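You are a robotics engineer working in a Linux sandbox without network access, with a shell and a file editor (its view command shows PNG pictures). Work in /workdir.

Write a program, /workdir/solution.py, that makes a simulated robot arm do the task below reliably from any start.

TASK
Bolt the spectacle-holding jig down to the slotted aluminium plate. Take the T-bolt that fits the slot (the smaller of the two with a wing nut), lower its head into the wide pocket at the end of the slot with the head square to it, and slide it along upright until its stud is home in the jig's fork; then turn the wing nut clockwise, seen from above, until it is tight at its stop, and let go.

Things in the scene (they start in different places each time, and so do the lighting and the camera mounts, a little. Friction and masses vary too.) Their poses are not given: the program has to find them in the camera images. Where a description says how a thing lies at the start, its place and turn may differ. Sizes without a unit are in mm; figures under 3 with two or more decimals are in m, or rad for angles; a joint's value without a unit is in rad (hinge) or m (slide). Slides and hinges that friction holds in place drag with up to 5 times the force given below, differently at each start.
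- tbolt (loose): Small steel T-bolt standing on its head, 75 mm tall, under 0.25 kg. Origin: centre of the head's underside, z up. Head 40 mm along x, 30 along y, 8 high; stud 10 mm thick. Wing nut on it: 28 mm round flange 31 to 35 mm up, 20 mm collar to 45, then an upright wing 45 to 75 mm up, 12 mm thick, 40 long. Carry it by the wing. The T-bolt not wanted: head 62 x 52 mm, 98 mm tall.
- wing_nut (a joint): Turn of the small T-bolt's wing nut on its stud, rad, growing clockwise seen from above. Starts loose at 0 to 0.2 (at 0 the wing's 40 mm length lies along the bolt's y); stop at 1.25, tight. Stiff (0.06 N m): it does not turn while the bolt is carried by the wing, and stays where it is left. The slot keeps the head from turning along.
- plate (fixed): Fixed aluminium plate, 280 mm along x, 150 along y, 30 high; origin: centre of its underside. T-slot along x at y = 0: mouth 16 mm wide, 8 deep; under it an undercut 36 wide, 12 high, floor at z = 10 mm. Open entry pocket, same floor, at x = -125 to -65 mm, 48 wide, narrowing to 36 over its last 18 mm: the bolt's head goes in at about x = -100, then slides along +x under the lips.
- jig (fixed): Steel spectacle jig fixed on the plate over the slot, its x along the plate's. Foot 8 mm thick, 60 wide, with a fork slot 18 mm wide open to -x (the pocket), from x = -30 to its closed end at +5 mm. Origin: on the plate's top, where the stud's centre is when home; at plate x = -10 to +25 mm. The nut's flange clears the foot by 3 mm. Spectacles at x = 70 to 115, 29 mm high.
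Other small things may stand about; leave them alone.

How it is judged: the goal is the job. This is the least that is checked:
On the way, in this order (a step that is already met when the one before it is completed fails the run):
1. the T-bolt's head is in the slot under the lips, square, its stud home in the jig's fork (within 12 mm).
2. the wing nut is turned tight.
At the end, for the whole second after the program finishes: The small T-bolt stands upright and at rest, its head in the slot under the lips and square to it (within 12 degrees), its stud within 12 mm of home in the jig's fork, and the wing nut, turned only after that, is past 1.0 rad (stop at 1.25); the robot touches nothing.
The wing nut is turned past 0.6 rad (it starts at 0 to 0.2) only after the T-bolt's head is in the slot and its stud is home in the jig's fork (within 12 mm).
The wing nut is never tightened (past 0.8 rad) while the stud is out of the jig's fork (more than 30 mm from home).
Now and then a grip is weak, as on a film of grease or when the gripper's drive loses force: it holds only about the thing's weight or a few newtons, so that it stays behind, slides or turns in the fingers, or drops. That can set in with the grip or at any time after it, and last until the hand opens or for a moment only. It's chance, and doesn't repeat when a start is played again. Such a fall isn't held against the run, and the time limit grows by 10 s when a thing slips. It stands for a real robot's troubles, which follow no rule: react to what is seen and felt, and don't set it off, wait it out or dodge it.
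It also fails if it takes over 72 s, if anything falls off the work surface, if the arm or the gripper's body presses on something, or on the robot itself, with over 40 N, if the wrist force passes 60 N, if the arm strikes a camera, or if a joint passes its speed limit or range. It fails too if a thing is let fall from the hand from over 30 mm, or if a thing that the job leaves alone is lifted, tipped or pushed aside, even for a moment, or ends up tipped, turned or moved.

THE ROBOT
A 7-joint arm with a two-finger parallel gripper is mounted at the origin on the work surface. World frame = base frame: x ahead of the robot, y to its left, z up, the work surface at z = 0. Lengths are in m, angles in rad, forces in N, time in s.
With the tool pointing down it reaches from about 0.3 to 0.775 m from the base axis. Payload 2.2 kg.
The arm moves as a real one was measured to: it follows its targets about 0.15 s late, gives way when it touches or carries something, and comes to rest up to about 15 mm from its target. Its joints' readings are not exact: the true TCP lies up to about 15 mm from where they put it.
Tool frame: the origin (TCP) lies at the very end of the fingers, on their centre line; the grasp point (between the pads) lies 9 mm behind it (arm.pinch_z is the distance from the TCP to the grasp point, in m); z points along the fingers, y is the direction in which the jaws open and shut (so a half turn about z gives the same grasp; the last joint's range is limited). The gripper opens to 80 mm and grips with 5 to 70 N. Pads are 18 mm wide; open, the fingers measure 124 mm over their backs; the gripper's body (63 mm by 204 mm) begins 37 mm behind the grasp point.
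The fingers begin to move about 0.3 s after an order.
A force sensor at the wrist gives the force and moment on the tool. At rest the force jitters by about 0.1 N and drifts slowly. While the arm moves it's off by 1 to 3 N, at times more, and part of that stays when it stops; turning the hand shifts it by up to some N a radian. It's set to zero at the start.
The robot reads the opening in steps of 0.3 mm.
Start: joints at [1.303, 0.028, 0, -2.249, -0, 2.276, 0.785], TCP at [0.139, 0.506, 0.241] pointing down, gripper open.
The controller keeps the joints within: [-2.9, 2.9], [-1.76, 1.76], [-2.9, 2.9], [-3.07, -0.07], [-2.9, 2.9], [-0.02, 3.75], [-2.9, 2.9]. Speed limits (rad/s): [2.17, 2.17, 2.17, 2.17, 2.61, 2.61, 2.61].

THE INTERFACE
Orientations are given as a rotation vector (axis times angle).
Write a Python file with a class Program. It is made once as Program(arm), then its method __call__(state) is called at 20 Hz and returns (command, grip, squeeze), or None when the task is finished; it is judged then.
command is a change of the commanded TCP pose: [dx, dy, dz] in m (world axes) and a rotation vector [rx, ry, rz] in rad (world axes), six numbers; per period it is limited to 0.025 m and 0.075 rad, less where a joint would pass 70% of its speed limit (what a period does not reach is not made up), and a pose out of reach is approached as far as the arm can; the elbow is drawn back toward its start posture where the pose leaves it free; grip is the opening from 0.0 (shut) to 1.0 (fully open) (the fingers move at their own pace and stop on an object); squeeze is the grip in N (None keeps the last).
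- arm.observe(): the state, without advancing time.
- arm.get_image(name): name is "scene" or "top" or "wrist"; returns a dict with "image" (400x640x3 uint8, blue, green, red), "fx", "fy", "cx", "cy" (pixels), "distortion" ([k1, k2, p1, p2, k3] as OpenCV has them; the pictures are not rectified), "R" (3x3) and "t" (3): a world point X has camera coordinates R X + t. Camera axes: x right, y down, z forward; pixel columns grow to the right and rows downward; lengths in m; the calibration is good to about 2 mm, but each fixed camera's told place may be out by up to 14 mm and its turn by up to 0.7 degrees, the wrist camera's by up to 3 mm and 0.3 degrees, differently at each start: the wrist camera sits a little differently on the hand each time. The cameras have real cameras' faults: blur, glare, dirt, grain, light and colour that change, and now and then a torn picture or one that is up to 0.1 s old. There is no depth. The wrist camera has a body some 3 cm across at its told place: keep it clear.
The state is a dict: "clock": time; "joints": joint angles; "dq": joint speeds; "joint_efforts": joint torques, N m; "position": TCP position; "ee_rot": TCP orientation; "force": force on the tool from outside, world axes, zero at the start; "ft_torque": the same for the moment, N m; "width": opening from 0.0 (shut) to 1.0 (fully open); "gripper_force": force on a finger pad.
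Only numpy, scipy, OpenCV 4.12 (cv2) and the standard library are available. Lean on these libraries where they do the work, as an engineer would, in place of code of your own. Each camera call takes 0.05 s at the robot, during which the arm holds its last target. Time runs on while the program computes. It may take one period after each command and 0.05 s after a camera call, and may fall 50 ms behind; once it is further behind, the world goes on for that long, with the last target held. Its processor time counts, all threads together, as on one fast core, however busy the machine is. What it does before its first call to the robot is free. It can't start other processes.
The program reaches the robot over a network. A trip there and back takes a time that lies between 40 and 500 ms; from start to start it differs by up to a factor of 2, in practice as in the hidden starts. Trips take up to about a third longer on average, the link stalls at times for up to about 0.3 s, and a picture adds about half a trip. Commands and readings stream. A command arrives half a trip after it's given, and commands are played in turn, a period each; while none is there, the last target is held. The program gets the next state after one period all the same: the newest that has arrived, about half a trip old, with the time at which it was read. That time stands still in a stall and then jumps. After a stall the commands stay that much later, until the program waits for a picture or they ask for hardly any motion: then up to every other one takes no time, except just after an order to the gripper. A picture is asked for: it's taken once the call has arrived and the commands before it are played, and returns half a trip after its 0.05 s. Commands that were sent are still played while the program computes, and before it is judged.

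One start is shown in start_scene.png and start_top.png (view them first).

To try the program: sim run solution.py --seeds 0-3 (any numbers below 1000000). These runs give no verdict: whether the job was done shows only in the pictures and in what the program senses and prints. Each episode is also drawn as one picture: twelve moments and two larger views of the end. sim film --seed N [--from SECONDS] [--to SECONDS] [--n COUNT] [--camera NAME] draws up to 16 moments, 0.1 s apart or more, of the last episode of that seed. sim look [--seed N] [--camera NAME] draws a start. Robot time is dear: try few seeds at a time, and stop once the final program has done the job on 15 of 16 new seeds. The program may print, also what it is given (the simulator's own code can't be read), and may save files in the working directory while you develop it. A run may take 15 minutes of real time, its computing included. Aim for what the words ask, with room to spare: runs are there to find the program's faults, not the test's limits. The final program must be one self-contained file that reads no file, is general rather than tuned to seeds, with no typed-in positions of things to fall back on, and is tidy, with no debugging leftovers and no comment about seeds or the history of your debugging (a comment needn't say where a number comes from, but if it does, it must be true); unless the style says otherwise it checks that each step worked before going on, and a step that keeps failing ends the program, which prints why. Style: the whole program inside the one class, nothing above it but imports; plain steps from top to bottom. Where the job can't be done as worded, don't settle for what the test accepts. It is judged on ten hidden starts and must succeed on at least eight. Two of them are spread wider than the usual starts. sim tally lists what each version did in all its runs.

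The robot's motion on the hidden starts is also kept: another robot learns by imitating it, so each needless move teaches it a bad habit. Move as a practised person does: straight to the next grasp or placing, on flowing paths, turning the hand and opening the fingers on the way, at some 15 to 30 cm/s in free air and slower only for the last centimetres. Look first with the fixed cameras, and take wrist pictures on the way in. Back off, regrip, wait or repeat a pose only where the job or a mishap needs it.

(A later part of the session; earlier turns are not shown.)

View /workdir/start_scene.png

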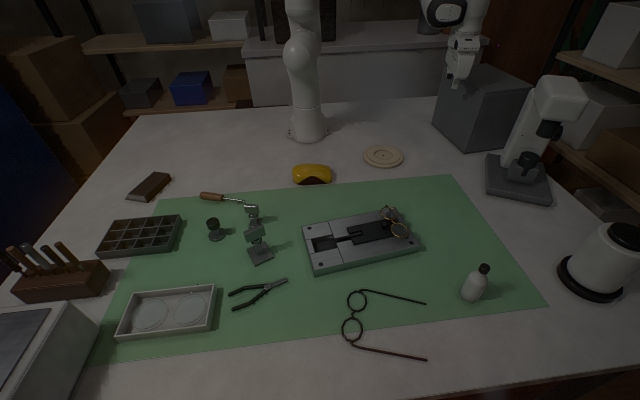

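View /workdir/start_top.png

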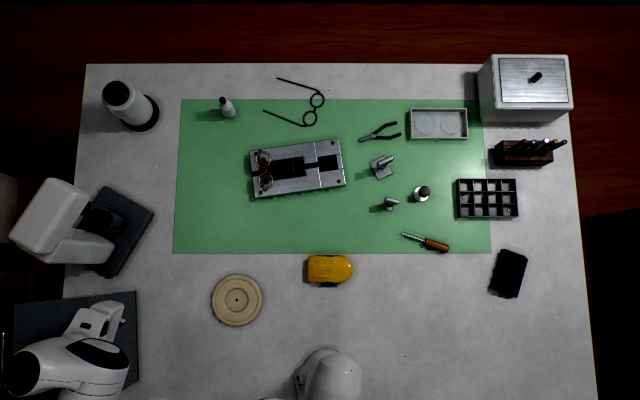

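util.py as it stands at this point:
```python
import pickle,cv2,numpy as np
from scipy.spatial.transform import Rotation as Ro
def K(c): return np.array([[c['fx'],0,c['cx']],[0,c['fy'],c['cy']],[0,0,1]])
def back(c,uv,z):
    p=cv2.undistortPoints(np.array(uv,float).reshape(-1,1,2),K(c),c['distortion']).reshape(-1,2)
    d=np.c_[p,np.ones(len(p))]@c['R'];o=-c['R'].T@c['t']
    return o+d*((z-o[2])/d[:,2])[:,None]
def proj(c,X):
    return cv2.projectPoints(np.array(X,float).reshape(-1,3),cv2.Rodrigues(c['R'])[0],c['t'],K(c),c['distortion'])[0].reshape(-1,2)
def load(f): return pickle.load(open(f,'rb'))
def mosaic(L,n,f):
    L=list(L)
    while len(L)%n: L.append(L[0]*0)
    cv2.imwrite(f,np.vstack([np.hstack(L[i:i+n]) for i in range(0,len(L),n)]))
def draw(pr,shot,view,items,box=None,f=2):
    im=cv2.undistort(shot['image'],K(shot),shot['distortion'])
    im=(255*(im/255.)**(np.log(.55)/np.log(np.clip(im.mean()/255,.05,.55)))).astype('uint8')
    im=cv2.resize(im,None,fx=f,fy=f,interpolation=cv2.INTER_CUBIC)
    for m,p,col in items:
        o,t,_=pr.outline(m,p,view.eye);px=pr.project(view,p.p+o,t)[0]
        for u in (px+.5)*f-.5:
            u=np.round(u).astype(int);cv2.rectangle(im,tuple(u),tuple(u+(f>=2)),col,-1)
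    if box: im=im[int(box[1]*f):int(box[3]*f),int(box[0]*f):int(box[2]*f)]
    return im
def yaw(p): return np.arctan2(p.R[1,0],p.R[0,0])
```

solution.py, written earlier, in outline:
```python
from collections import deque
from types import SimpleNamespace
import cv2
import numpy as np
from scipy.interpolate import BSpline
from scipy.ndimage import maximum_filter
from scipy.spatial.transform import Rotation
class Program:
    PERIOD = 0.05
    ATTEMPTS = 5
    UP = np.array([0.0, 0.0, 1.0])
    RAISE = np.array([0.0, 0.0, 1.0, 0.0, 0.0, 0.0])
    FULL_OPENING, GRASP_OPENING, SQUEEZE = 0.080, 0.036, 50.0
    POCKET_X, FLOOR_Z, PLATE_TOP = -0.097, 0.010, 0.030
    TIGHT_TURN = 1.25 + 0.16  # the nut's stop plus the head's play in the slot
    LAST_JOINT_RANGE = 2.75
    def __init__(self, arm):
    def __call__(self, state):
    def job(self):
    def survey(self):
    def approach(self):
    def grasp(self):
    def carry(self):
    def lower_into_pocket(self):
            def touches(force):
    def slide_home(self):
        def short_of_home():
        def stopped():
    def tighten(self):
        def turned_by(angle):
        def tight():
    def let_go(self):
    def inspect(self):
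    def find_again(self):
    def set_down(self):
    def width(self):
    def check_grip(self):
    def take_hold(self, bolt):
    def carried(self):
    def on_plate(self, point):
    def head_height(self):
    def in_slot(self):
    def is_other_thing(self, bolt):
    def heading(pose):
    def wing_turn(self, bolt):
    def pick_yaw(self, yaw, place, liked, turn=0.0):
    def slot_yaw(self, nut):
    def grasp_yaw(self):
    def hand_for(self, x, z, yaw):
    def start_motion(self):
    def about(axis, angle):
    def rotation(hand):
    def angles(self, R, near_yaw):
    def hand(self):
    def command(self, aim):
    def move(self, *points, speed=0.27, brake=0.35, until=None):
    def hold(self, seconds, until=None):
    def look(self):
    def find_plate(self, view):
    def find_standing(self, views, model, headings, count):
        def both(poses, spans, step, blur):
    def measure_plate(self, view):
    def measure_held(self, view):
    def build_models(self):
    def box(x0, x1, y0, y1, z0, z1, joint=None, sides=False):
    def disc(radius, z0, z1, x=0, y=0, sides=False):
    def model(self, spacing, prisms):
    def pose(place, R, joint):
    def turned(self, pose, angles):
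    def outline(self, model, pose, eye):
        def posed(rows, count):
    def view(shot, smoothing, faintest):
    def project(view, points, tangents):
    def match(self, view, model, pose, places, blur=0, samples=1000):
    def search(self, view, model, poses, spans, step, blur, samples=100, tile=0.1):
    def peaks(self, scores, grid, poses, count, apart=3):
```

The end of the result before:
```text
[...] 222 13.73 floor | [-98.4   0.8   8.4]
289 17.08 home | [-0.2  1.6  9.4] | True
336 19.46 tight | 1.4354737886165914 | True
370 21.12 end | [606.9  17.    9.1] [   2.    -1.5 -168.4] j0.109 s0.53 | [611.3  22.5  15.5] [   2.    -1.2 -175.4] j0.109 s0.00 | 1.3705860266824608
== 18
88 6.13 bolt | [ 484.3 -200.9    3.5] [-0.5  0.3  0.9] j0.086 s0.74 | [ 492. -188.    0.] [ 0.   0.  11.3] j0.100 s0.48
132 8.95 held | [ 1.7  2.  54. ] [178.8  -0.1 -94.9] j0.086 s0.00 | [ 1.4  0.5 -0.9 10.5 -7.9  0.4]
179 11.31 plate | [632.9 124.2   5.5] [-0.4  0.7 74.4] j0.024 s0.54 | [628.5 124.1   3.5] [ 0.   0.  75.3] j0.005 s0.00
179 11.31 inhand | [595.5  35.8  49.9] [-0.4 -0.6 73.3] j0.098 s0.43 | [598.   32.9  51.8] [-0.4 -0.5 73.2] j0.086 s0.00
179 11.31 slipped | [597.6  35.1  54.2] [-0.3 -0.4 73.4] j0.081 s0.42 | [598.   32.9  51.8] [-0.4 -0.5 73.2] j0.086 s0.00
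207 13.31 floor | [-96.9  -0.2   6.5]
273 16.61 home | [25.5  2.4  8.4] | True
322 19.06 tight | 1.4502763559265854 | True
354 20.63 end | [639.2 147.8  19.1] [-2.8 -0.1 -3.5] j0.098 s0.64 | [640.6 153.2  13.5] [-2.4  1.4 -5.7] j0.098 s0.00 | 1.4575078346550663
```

```bash
cd /workdir; python3 - <<'E'
from util import *
import glob
from solution import Program
pr=Program(None);out=[]
for s in (7,8,17,6,1,15):
    L,N,S=load(f'data/r{s}.pkl');i,k,a=N[-1]
    out.append(draw(pr,S[k][1],pr.view(S[k][1],1.2,.012),[(pr.nut_model,a[1],(0,0,255))],(270,130,470,330),3))
mosaic(out,3,'a.png')
for f in sorted(glob.glob('data/r*.pkl')):
    L,N,S=load(f);c=[(l[0]['gripper_force'],l[0]['width']*80) for l in L if l[4]==0]
    c=np.array(c);k=np.argmax(c[:,1]<12.5)+3
    print(f,c[k:].min(0).round(1),c[k:].max(0).round(1),'q7 %.2f'%max(abs(l[0]['joints'][6]) for l in L),'Tz %.2f'%max(l[0]['ft_torque'][2] for l in L))
E
sim tally; ls -t pics | head -3
```

View /workdir/a.png

```text
data/r0.pkl [49.9 11.8] [50.  11.8] q7 2.62 Tz 0.88
data/r1.pkl [50.  11.8] [50.3 11.8] q7 2.35 Tz 1.07
data/r10.pkl [50.  11.8] [50.3 11.8] q7 1.81 Tz 0.95
data/r11.pkl [49.8 11.8] [50.3 11.8] q7 2.86 Tz 1.01
data/r12.pkl [49.9 11.8] [50.1 11.8] q7 2.66 Tz 0.99
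data/r13.pkl [49.9 11.8] [50.2 11.8] q7 2.53 Tz 1.00
data/r14.pkl [49.8 11.8] [50.1 11.8] q7 2.42 Tz 0.99
data/r15.pkl [49.6 11.8] [50.1 11.8] q7 2.70 Tz 1.03
data/r16.pkl [49.8 11.8] [50.1 11.8] q7 2.66 Tz 1.00
data/r17.pkl [49.9 11.8] [50.1 11.8] q7 2.40 Tz 1.09
data/r18.pkl [49.9 11.8] [50.1 11.8] q7 2.74 Tz 0.74
data/r2.pkl [50.  11.8] [50.1 11.8] q7 2.75 Tz 1.07
data/r3.pkl [39.9 11.8] [41.7 11.8] q7 2.51 Tz 0.93
data/r4.pkl [49.8 11.8] [50.1 11.8] q7 1.69 Tz 0.88
data/r5.pkl [49.7 11.8] [50.2 11.8] q7 2.59 Tz 0.98
data/r6.pkl [49.9 11.8] [50.1 11.8] q7 2.72 Tz 1.04
data/r7.pkl [50.  11.8] [50.2 11.8] q7 2.63 Tz 1.04
data/r8.pkl [49.9 11.8] [50.1 11.8] q7 2.41 Tz 1.02
data/r9.pkl [ 0.  11.8] [50.1 35.9] q7 2.14 Tz 1.04
version 1, probe.py: 1 runs, on seeds 0; peak wrist force 0 N, highest fall 0 mm, largest shift of a thing to be left alone 0 mm
version 2, probe.py: 16 runs, on seeds 0-15; peak wrist force 0 N, highest fall 0 mm, largest shift of a thing to be left alone 0 mm
version 3, survey.py: 1 runs, on seeds 3; peak wrist force 1 N, highest fall 0 mm, largest shift of a thing to be left alone 0 mm
version 4, dbg.py: 1 runs, on seeds 3; peak wrist force 20 N, highest fall 0 mm, largest shift of a thing to be left alone 0 mm
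version 5, dbg.py: 19 runs, on seeds 0-2,4-18; peak wrist force 20 N, highest fall 0 mm, largest shift of a thing to be left alone 0 mm
The program as it stands hasn't run.
film_38_18.png
film_37_17.png
film_36_16.png
```

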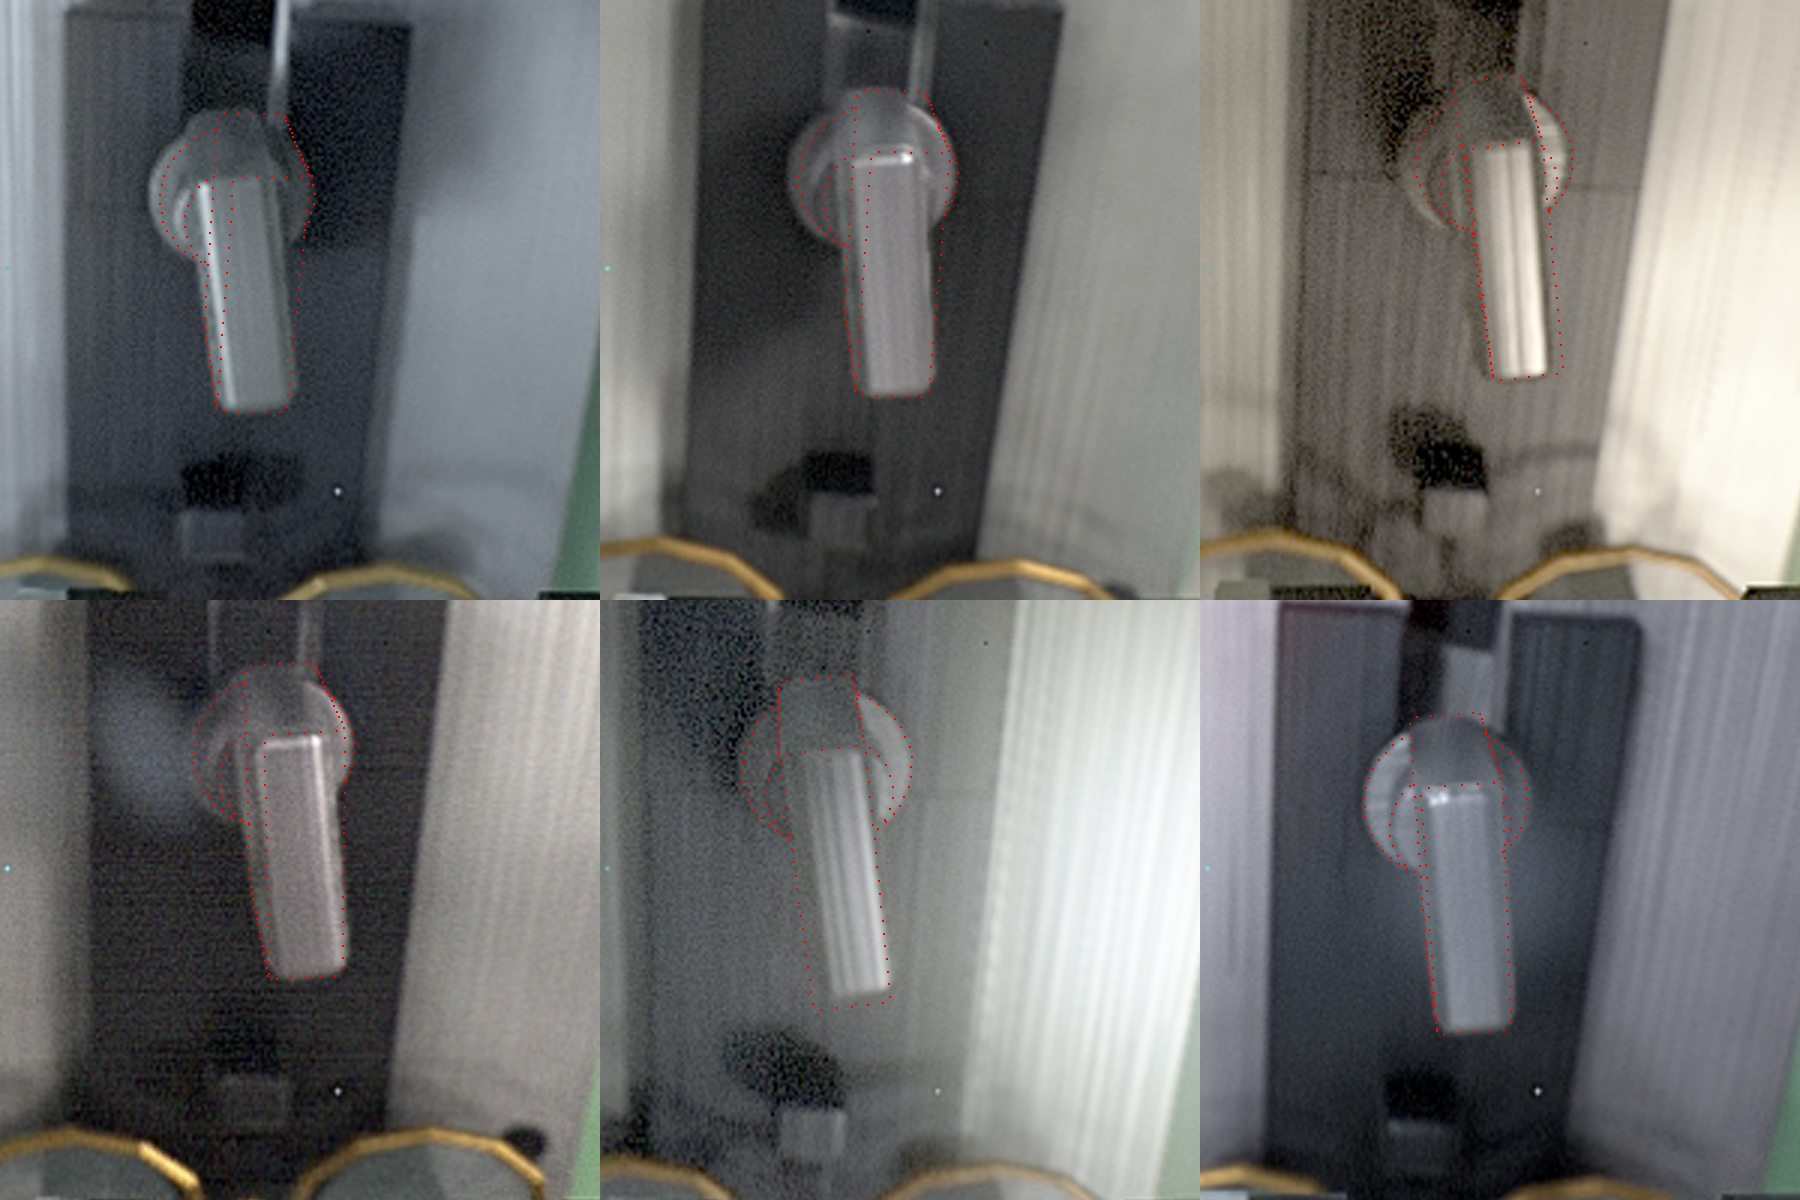

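```bash
cd /workdir; cat > t4.py <<'E'
from util import *
import glob
from solution import Program
np.set_printoptions(precision=1,suppress=True)
pr=Program(None);out=[];T=[]
for f in sorted(glob.glob('data/r*.pkl')):
    L,N,S=load(f)
    if len(N[-1][2])<4: continue
    i,k,a=N[-1];pl=[n[2][1] for n in N if n[2][0]=='plate'][-1];pr.plate=pl
    v=pr.view(S[k][1],1.2,.012);ok=pr.measure_plate(v)
    g=pr.pose(pr.plate.p+pr.plate.R@[pr.plate.joint,0,.01],pr.plate.R,1.4)
    n=pr.locate(v,pr.nut_model,pr.turned(g,np.linspace(-.2,.2,5)),[.01,.01,0],.002,[.005,.005,.001,.01,.01,.2,.001])
    T.append(pr.wing_turn(n));print(f,ok,'%.2f'%pr.plate.score,'jig %.1f %.1f'%(pl.joint*1e3,pr.plate.joint*1e3),pr.on_plate(n.p)*1e3,'%.3f s%.2f'%(T[-1],n.score))
    out.append(draw(pr,S[k][1],v,[(pr.nut_model,n,(0,0,255)),(pr.plate_model,pr.plate,(255,0,0))],(270,110,470,330),2))
print(np.median(T));mosaic(out,5,'a.png')
E
python3 t4.py
```

View /workdir/a.png

View /workdir/pics/film_38_18.png

```text
data/r0.pkl True 0.48 jig 18.9 -16.2 [-25.4  -5.6   9.9] 1.586 s0.32
data/r1.pkl True 0.44 jig 1.9 2.0 [-0.6  1.3  9.9] 1.406 s0.45
data/r10.pkl True 0.51 jig 7.7 9.0 [ 8.5  0.6 10.3] 1.449 s0.66
data/r11.pkl True 0.54 jig -4.9 -4.4 [-4.6 -0.4 10.1] 1.394 s0.63
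data/r12.pkl True 0.48 jig 2.2 1.8 [ 2.3  0.4 10.3] 1.473 s0.70
data/r13.pkl True 0.50 jig -6.8 -6.1 [-7.3  0.4  9.9] 1.383 s0.65
data/r14.pkl True 0.49 jig 14.0 11.4 [12.  -0.2 10.3] 1.457 s0.63
data/r15.pkl True 0.49 jig 11.0 10.5 [11.5 -0.5 10.3] 1.429 s0.67
data/r16.pkl True 0.50 jig 11.5 11.1 [11.8 -0.5 10. ] 1.396 s0.61
data/r17.pkl True 0.46 jig -1.9 -11.0 [-3.   0.3 10. ] 1.314 s0.52
data/r18.pkl True 0.46 jig 23.6 -12.8 [-21.8  -8.3   9.7] 1.593 s0.22
data/r2.pkl True 0.49 jig 13.6 4.2 [10.1  0.1 10.2] 1.396 s0.64
data/r4.pkl True 0.43 jig 10.8 11.6 [11.   0.6 10.1] 1.443 s0.62
data/r5.pkl True 0.46 jig -7.1 -7.5 [-7.3 -0.  10.1] 1.398 s0.62
data/r6.pkl True 0.40 jig 23.0 -12.5 [-20.8  -6.3   9.7] 1.578 s0.40
data/r7.pkl True 0.52 jig 1.3 0.0 [-0.2 -0.6 10.2] 1.472 s0.71
data/r8.pkl True 0.43 jig 20.5 -15.1 [-25.9  -4.6   9.8] 1.591 s0.42
data/r9.pkl True 0.49 jig 15.6 15.8 [14.9  0.3 10.2] 1.414 s0.51
1.4360287587393337
```

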